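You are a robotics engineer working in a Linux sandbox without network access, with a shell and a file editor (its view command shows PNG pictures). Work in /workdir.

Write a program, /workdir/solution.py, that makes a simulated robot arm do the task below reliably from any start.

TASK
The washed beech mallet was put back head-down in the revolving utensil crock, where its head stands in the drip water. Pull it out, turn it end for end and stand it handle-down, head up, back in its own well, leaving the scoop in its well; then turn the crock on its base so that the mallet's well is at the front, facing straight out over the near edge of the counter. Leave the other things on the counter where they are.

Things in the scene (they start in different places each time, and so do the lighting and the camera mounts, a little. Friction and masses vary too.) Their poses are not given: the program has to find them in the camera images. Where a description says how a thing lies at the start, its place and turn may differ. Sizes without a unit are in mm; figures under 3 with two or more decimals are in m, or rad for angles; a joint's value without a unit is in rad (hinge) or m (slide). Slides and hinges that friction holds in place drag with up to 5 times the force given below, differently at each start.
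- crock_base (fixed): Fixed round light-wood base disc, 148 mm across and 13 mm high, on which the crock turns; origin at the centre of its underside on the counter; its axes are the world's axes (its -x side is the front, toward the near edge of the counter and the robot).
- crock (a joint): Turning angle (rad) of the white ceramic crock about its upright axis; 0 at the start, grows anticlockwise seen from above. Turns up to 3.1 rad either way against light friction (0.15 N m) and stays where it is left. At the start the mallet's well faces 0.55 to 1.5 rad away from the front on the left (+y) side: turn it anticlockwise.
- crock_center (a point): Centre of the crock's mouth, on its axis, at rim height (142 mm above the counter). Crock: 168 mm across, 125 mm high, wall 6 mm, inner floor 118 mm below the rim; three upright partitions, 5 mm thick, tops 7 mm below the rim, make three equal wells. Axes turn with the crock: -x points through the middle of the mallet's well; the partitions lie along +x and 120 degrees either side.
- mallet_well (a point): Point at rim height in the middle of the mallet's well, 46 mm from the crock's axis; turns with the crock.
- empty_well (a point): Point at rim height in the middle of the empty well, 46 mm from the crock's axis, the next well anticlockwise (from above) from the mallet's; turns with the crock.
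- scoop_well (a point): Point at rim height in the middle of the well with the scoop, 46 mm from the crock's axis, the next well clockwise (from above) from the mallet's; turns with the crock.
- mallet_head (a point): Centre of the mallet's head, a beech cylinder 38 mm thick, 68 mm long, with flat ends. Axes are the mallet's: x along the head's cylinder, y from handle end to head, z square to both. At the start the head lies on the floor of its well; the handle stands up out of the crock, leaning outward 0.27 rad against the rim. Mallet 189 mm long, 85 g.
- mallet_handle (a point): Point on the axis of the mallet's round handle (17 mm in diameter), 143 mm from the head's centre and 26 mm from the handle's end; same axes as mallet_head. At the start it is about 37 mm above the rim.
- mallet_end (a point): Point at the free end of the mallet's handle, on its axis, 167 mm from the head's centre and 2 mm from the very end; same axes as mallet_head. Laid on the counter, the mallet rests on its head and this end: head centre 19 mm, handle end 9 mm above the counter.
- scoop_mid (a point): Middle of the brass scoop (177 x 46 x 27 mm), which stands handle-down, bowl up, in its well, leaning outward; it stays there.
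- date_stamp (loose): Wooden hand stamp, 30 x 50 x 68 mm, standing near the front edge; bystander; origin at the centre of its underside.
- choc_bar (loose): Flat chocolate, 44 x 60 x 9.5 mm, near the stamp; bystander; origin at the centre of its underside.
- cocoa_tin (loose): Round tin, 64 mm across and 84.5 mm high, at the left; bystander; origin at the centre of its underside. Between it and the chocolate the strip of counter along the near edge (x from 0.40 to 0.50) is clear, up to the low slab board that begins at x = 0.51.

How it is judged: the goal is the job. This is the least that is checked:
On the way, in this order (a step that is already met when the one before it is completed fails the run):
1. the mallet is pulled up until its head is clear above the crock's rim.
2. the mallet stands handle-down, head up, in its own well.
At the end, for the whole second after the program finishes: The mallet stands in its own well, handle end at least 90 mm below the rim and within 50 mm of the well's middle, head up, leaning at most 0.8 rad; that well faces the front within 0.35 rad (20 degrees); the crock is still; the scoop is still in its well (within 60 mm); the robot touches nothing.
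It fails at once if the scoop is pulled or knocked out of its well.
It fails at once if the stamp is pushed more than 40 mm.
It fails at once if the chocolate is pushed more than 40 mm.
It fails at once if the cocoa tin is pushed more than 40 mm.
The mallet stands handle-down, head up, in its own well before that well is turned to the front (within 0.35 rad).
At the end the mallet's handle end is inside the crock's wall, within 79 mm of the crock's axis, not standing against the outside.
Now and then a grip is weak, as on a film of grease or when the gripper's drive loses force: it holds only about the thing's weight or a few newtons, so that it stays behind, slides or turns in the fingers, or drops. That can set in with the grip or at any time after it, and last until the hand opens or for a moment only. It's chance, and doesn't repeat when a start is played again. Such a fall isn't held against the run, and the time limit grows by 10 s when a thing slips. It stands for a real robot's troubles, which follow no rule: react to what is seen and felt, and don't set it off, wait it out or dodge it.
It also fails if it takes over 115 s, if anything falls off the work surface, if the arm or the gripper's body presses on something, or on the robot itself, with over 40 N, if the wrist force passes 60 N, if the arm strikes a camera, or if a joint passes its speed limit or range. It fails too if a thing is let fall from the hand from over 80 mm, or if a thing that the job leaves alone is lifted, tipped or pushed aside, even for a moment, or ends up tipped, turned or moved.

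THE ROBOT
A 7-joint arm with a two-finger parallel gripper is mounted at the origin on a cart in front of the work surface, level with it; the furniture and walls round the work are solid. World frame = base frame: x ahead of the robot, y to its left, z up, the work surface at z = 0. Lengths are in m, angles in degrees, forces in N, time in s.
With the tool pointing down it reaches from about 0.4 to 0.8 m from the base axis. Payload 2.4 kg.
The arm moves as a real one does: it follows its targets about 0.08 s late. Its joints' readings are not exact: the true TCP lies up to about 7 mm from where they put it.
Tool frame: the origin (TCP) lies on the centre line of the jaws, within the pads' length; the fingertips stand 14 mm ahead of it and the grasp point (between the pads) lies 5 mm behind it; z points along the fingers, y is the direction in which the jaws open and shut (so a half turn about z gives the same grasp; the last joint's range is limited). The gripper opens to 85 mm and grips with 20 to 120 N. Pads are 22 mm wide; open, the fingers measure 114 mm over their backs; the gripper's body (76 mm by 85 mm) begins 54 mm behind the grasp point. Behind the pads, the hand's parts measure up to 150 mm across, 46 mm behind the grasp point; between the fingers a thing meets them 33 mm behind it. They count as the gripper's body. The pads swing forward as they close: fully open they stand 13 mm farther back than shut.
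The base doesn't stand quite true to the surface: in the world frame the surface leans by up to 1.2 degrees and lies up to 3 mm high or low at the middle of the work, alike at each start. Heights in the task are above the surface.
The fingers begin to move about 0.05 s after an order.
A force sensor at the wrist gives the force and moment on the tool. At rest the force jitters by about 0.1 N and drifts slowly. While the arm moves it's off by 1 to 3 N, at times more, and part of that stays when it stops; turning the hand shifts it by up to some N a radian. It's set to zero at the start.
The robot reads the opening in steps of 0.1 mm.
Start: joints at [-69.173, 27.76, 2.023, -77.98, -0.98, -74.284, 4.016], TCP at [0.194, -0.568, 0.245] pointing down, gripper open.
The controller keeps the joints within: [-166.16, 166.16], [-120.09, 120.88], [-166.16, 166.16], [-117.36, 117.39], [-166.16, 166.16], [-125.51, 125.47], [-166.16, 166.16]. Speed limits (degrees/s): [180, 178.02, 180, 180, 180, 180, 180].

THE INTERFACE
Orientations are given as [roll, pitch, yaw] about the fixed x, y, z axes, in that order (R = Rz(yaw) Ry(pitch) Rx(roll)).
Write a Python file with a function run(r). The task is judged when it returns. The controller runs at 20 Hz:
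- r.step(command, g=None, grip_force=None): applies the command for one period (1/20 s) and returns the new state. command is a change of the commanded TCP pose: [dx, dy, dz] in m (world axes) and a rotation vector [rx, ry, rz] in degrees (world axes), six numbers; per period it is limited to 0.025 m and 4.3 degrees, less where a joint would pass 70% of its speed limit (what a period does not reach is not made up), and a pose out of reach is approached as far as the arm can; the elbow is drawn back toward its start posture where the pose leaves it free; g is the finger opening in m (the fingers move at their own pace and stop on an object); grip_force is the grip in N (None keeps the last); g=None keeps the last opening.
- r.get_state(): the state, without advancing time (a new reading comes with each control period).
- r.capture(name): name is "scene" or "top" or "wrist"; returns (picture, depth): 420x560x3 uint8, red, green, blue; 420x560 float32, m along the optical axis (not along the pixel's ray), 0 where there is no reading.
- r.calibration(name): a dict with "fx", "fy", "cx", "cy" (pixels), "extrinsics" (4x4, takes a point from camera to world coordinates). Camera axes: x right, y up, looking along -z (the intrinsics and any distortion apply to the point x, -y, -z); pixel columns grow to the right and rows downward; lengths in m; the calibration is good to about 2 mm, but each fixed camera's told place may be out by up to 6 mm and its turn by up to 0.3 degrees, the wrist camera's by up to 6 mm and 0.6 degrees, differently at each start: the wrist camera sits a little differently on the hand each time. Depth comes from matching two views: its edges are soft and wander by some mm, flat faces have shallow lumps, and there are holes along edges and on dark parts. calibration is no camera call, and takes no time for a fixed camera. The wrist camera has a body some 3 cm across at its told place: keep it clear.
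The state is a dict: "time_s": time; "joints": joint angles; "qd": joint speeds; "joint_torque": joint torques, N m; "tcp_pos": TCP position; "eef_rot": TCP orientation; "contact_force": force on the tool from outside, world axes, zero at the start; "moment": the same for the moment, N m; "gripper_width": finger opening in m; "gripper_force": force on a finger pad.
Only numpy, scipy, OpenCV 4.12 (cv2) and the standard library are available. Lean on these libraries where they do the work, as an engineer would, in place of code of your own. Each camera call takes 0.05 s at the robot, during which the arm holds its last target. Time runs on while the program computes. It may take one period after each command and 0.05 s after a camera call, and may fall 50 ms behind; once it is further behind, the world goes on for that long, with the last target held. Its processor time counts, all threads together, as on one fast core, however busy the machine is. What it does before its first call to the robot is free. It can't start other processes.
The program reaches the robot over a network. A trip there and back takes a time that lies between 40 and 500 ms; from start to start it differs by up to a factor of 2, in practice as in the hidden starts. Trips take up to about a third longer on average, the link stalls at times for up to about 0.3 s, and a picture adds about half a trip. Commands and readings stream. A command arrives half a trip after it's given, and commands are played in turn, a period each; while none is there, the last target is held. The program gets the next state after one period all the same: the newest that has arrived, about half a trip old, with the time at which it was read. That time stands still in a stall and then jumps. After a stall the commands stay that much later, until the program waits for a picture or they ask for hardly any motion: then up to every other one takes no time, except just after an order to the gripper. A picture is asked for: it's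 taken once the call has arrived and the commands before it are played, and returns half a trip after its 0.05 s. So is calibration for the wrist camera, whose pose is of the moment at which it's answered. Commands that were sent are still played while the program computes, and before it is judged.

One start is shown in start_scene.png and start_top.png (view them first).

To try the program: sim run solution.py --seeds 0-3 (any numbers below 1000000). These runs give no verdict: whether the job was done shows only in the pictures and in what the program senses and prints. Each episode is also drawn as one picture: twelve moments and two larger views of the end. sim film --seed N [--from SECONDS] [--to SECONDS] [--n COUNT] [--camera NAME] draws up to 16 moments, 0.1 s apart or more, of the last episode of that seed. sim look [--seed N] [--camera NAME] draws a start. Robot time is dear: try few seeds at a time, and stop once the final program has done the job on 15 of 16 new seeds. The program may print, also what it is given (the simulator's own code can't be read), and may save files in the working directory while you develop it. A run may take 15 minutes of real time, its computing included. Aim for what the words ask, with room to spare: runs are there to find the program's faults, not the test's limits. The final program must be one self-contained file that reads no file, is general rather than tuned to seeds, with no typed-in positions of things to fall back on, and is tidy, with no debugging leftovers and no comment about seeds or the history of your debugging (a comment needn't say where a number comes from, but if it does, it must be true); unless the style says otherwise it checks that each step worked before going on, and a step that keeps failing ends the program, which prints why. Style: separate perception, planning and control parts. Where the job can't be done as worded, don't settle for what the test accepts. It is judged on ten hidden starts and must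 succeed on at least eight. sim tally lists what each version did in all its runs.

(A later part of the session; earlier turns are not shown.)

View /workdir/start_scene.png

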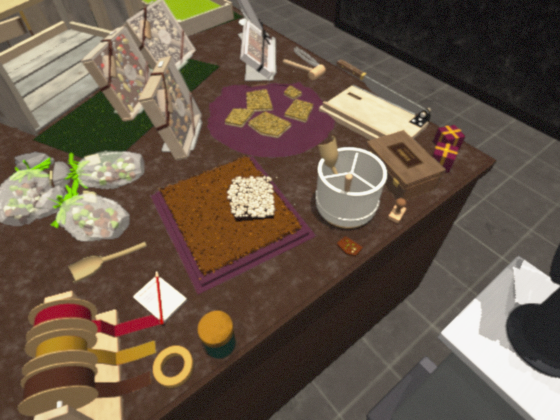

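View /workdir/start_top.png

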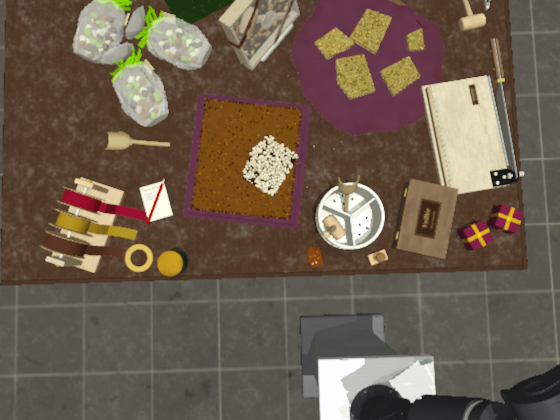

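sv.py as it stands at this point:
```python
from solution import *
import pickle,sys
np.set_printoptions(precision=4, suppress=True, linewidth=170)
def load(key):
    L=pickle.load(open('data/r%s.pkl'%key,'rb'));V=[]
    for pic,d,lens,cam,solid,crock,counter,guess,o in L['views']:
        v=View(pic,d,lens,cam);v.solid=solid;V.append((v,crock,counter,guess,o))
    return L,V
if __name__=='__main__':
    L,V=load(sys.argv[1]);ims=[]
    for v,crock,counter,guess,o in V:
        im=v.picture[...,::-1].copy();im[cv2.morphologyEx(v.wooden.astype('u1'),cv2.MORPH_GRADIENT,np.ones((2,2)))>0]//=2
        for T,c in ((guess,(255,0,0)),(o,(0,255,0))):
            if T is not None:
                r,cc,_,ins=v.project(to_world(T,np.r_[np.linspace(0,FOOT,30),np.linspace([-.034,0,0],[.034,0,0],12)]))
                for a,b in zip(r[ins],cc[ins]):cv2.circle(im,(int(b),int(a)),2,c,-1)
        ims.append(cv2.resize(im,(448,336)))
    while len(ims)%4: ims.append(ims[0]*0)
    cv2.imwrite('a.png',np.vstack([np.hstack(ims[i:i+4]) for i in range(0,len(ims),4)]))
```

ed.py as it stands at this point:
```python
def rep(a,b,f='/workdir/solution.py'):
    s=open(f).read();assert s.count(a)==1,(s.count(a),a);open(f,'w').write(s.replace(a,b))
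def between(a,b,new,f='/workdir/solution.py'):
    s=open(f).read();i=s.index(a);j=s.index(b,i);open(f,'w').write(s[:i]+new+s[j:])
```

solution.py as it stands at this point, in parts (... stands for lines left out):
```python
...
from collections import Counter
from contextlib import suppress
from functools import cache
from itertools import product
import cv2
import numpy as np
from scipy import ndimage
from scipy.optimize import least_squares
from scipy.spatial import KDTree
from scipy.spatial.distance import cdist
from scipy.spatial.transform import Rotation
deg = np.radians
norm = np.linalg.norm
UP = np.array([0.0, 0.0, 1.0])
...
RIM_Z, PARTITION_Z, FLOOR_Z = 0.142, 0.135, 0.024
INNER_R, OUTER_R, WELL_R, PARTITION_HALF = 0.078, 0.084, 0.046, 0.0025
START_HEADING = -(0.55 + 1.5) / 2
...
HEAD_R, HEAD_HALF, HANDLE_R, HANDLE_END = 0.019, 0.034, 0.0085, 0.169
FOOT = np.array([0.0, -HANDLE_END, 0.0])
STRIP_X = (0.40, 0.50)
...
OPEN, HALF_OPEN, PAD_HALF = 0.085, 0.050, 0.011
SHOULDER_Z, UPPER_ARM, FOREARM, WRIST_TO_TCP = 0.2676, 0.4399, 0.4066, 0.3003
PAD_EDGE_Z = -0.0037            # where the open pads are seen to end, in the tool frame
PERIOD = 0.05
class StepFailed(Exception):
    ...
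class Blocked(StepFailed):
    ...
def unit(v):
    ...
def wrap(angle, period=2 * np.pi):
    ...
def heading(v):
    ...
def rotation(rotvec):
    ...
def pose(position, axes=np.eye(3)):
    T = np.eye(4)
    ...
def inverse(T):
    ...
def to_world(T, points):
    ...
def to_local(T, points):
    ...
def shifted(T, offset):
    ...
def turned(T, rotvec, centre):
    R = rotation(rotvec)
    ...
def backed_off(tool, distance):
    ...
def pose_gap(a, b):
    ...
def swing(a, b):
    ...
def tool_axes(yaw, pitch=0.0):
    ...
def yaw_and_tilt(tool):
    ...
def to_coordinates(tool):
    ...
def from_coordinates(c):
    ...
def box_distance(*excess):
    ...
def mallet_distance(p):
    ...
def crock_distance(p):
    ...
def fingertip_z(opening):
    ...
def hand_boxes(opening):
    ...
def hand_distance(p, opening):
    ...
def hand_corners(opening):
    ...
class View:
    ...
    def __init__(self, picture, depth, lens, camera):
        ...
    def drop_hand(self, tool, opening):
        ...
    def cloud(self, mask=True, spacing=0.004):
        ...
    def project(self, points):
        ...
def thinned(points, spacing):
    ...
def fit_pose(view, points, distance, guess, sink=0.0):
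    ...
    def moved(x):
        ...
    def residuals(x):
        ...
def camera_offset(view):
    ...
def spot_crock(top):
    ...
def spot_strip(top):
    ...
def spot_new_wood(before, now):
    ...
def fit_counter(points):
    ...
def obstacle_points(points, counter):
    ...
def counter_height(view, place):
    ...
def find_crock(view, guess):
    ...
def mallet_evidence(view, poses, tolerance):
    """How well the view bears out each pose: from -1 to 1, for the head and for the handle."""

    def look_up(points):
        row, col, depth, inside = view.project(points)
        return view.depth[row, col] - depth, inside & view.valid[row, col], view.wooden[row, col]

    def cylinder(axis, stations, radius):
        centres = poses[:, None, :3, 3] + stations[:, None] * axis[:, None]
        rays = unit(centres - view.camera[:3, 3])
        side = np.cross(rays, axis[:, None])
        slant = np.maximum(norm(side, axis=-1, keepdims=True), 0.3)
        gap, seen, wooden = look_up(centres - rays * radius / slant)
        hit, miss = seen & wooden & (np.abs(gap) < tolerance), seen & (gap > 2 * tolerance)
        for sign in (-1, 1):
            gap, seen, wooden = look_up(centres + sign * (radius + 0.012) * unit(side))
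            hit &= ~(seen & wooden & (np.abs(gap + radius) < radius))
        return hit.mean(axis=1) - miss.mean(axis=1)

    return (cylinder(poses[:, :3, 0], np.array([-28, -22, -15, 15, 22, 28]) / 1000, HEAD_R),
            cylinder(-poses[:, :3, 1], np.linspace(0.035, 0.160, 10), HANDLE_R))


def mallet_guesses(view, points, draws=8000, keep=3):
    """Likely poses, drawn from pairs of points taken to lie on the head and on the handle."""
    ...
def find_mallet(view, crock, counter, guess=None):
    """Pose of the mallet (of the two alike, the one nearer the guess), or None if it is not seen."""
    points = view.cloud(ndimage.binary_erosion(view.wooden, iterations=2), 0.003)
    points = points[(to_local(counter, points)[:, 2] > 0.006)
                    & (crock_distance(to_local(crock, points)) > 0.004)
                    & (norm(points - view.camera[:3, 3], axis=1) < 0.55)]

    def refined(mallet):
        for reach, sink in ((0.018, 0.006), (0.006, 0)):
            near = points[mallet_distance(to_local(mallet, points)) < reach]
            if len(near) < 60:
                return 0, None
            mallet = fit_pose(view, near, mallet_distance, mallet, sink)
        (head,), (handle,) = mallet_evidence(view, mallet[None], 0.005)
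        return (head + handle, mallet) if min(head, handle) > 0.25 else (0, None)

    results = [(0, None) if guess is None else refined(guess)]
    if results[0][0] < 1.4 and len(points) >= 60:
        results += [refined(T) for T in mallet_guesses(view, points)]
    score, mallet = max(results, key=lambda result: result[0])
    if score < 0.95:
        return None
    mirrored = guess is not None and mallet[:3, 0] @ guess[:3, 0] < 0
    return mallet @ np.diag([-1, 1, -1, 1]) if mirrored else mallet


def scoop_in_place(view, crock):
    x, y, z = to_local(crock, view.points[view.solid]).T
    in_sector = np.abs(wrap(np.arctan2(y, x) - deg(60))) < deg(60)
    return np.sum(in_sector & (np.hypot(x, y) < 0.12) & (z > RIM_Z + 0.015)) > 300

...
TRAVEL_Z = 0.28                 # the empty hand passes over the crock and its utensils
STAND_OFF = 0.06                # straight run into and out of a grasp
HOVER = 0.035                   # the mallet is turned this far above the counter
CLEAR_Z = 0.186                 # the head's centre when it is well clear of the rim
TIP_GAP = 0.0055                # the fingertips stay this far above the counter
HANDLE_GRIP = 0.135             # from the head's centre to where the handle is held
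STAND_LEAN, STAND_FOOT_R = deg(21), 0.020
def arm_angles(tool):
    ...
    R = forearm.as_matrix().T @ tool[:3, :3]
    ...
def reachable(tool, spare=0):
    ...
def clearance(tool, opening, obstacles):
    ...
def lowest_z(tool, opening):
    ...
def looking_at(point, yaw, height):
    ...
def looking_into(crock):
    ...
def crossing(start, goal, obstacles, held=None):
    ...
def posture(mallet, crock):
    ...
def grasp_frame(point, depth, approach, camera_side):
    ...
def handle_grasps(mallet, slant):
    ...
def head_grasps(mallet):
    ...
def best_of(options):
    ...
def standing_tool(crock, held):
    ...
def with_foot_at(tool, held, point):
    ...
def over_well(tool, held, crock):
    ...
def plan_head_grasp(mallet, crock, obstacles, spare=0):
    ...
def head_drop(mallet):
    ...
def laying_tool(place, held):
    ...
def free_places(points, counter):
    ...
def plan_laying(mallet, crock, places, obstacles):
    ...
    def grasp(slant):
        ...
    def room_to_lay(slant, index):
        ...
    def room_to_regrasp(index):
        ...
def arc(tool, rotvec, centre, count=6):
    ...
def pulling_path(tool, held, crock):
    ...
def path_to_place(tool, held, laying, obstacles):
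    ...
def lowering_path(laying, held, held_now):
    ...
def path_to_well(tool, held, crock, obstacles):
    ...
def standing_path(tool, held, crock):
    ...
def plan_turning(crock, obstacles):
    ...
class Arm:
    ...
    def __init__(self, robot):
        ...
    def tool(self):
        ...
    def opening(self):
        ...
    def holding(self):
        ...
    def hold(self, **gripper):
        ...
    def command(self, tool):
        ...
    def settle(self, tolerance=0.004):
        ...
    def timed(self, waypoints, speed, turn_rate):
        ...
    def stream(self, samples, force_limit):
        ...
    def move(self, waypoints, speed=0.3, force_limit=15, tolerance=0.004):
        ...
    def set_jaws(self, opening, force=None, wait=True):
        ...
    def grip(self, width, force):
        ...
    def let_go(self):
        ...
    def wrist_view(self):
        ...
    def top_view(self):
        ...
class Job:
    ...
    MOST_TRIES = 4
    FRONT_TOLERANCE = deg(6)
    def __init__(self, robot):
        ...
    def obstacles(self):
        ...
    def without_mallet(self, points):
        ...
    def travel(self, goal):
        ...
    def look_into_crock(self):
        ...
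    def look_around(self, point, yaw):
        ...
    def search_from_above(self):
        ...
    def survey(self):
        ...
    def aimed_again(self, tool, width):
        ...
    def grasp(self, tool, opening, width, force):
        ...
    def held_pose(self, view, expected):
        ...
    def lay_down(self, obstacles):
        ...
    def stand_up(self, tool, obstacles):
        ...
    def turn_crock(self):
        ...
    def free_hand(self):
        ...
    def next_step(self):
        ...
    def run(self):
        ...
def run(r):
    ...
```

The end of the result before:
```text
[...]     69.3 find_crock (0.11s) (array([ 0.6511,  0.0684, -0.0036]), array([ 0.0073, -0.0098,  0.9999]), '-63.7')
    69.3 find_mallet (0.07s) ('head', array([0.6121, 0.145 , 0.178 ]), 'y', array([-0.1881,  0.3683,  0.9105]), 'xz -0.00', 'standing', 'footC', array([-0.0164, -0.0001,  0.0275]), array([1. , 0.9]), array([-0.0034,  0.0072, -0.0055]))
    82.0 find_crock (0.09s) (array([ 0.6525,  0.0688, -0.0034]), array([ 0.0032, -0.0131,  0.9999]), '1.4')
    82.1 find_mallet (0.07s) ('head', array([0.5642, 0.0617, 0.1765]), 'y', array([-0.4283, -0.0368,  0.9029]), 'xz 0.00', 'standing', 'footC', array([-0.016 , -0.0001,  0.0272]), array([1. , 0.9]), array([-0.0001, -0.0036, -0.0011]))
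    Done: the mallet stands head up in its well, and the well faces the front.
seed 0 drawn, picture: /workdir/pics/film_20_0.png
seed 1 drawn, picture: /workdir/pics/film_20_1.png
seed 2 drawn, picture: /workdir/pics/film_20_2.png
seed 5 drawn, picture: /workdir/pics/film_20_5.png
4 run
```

```bash
cd /workdir; python3 sv.py 470134; cp a.png b.png; python3 sv.py 446679; python3 -c "
import cv2,numpy as np;cv2.imwrite('a.png',np.vstack([cv2.imread('b.png'),cv2.imread('a.png')]))"
```

View /workdir/a.png

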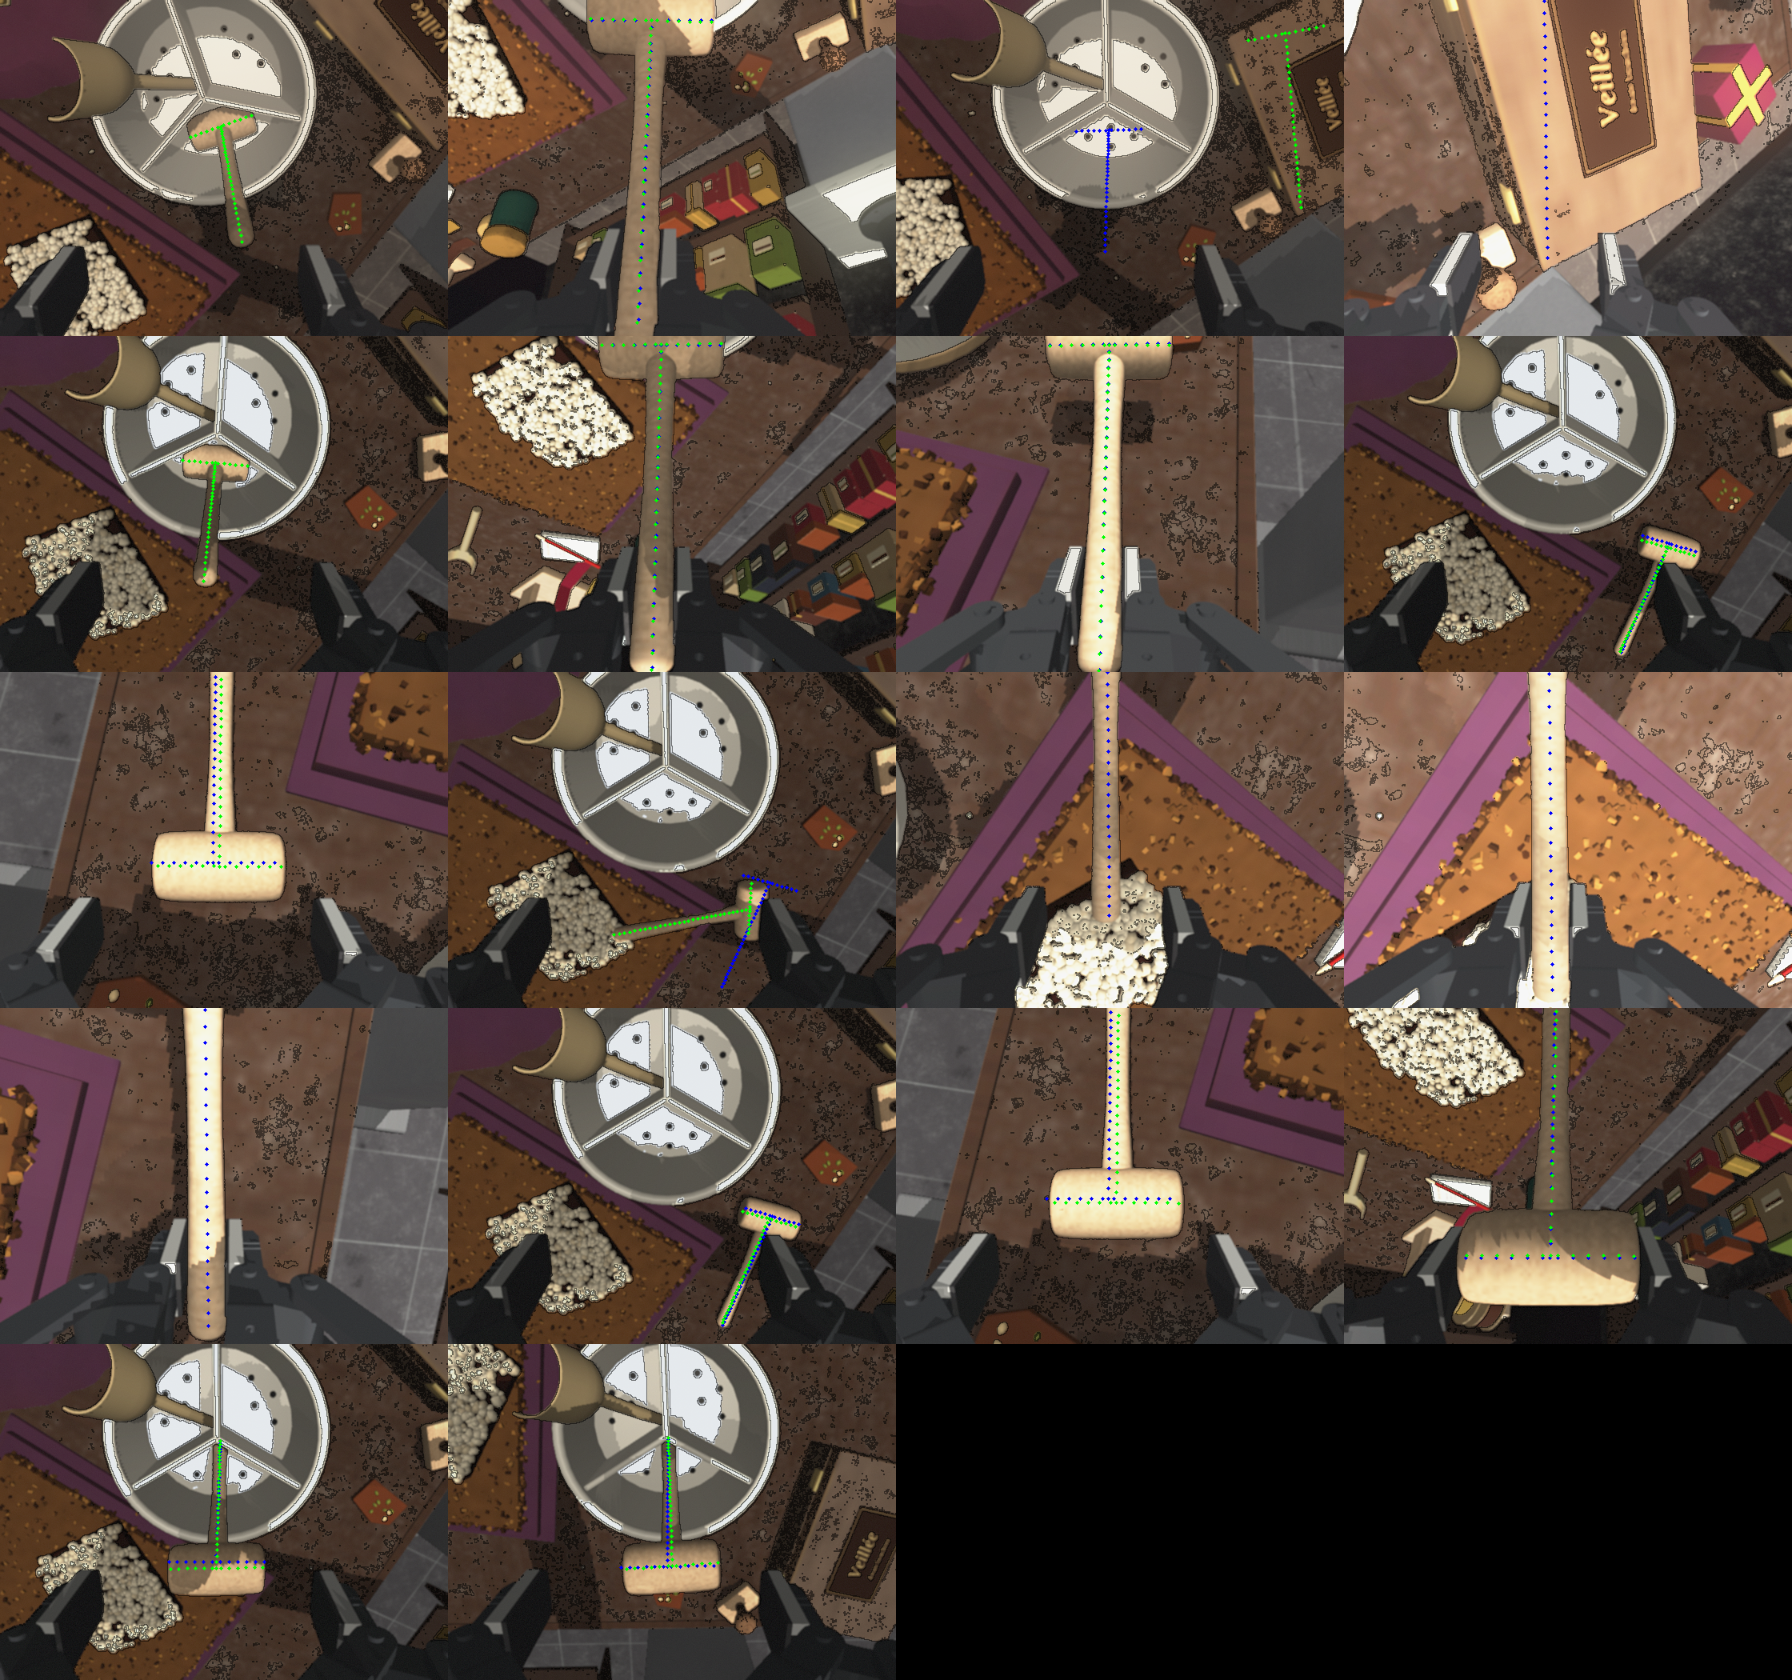

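```bash
cd /workdir; python3 - <<'E'
from ed import *
rep('''            hit &= ~(seen & wooden & (np.abs(gap + radius) < radius))''','''            level = seen & (np.abs(gap + radius) < radius)
            hit &= ~(level & wooden if snug else level)''')
rep('''    def cylinder(axis, stations, radius):
''','''    def cylinder(axis, stations, radius, snug):
        """Share of the stations at which wood stands out; a snug part may have walls beside it."""
''')
rep('/ 1000, HEAD_R),','/ 1000, HEAD_R, True),')
rep('10), HANDLE_R))','10), HANDLE_R, False))')
between('    def refined(mallet):','    mirrored =','''    def refined(mallet):
        """The pose fitted to the points, and the evidence for its head and for its handle."""
        for reach, sink in ((0.018, 0.006), (0.006, 0)):
            near = points[mallet_distance(to_local(mallet, points)) < reach]
            if len(near) < 60:
                return None, 0, 0
            mallet = fit_pose(view, near, mallet_distance, mallet, sink)
        return mallet, *np.ravel(mallet_evidence(view, mallet[None], 0.005))

    if guess is not None:
        mallet, head, handle = refined(guess)
        head_in_view = view.project(to_world(guess, [0, HEAD_R / 2, 0]))[3]
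        if min(head, handle) > 0.25 and head + handle > 1.05 or not head_in_view and handle > 0.55:
            return mallet
    mallet, head, handle = max(map(refined, mallet_guesses(view, points)),
                               key=lambda fit: fit[1] + fit[2], default=(None, 0, 0))
    if min(head, handle) < 0.3 or head + handle < 1.15:
        return None
''')
E
cat > reg.py <<'E'
from sv import *
import glob
for f in sorted(glob.glob('data/r*')):
    L,V=load(f[6:-4]);print(f)
    for i,(v,crock,counter,g,o) in enumerate(V):
        out=[]
        for gg in (g,None):
            m=find_mallet(v,crock,counter,gg);ref=o if o is not None else g
            out.append(None if m is None else '%s d%.0f/%.0f'%(np.ravel(mallet_evidence(v,m[None],.005)).round(1),1e3*norm(m[:3,3]-ref[:3,3]),np.degrees(np.arccos(min(1,abs(m[:3,0]@ref[:3,0]))))))
        print('  ',i,o is not None,out)
E
python3 reg.py
```

```text
data/r446679.pkl
   0 True ['[1. 1.] d0/0', '[1. 1.] d0/0']
   1 True ['[1.  0.9] d0/0', '[1.  0.9] d0/0']
   2 True ['[1.  0.9] d0/0', '[1.  0.9] d0/0']
   3 True ['[1.  0.7] d0/0', '[1.  0.7] d0/0']
   4 True ['[1.  0.7] d0/0', '[1.  0.7] d0/0']
   5 True ['[0.7 1. ] d0/0', '[0.7 1. ] d0/0']
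   6 False ['[0.  0.8] d22/2', None]
   7 False ['[0. 1.] d10/0', None]
   8 False ['[0.  0.9] d9/0', None]
   9 True ['[1.  0.7] d0/0', '[1.  0.7] d0/0']
   10 True ['[1.  0.7] d0/0', '[1.  0.7] d0/0']
   11 True ['[1.  0.7] d0/0', '[1.  0.7] d0/0']
   12 True ['[1.  0.8] d0/0', '[1.  0.8] d0/0']
   13 True ['[1.  0.9] d0/0', '[1.  0.9] d0/0']
data/r456337.pkl
   0 True ['[1. 1.] d0/0', '[1. 1.] d0/0']
   1 True ['[1.  0.9] d0/0', '[1.  0.9] d0/0']
   2 True ['[1.  0.9] d0/0', '[1.  0.9] d0/0']
   3 True ['[0.8 0.8] d0/0', '[0.8 0.8] d0/0']
   4 True ['[1.  0.8] d0/0', '[1.  0.8] d0/0']
   5 True [None, None]
   6 True ['[1.  0.8] d0/0', '[1.  0.8] d0/0']
   7 True ['[1.  0.7] d0/0', '[1.  0.7] d0/0']
   8 True ['[1.  0.9] d0/0', '[1.  0.9] d0/0']
   9 True ['[1.  0.9] d0/0', '[1.  0.9] d0/0']
data/r470134.pkl
   0 True ['[1. 1.] d0/0', '[1. 1.] d0/0']
   1 True ['[1.  0.9] d0/0', '[1.  0.9] d0/0']
   2 True [None, None]
   3 False [None, None]
data/r470347.pkl
   0 True ['[1. 1.] d0/0', '[1. 1.] d0/0']
   1 True ['[1. 1.] d0/0', '[1. 1.] d0/0']
   2 True ['[1.  0.9] d0/0', '[1.  0.9] d0/0']
   3 True ['[1.  0.9] d0/0', '[1.  0.9] d0/0']
   4 True ['[1.  0.9] d0/0', '[1.  0.9] d0/0']
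   5 True ['[1.  0.6] d0/0', '[1.  0.6] d0/0']
   6 True ['[1.  0.6] d0/0', '[1.  0.6] d0/0']
   7 True ['[1.  0.9] d0/0', '[1.  0.9] d0/0']
   8 True ['[1.  0.9] d0/0', '[1.  0.9] d0/0']
data/r471599.pkl
   0 True ['[1. 1.] d0/0', '[1. 1.] d0/0']
   1 True ['[1.  0.9] d0/0', '[1.  0.9] d0/0']
   2 True ['[1.  0.9] d0/0', '[1.  0.9] d0/0']
   3 True ['[1.  0.9] d0/0', '[1.  0.9] d0/0']
   4 True ['[1.  0.8] d0/0', '[1.  0.8] d0/0']
   5 True ['[1.  0.7] d0/0', '[1.  0.7] d0/0']
   6 True ['[1.  0.9] d0/0', '[1.  0.9] d0/0']
   7 True ['[1.  0.9] d0/0', '[1.  0.9] d0/0']
data/r472333.pkl
   0 True ['[1.  0.9] d0/0', '[1.  0.9] d0/0']
   1 True ['[1.  0.9] d0/0', '[1.  0.9] d0/0']
   2 True ['[1.  0.9] d0/0', '[1.  0.9] d0/0']
   3 True ['[1.  0.8] d0/0', '[1.  0.8] d0/0']
   4 True ['[1.  0.8] d0/0', '[1.  0.8] d0/0']
   5 True ['[1.  0.7] d0/0', '[1.  0.7] d0/0']
   6 True ['[1.  0.9] d0/0', '[1.  0.9] d0/0']
   7 True ['[1.  0.9] d0/0', '[1.  0.9] d0/0']
```

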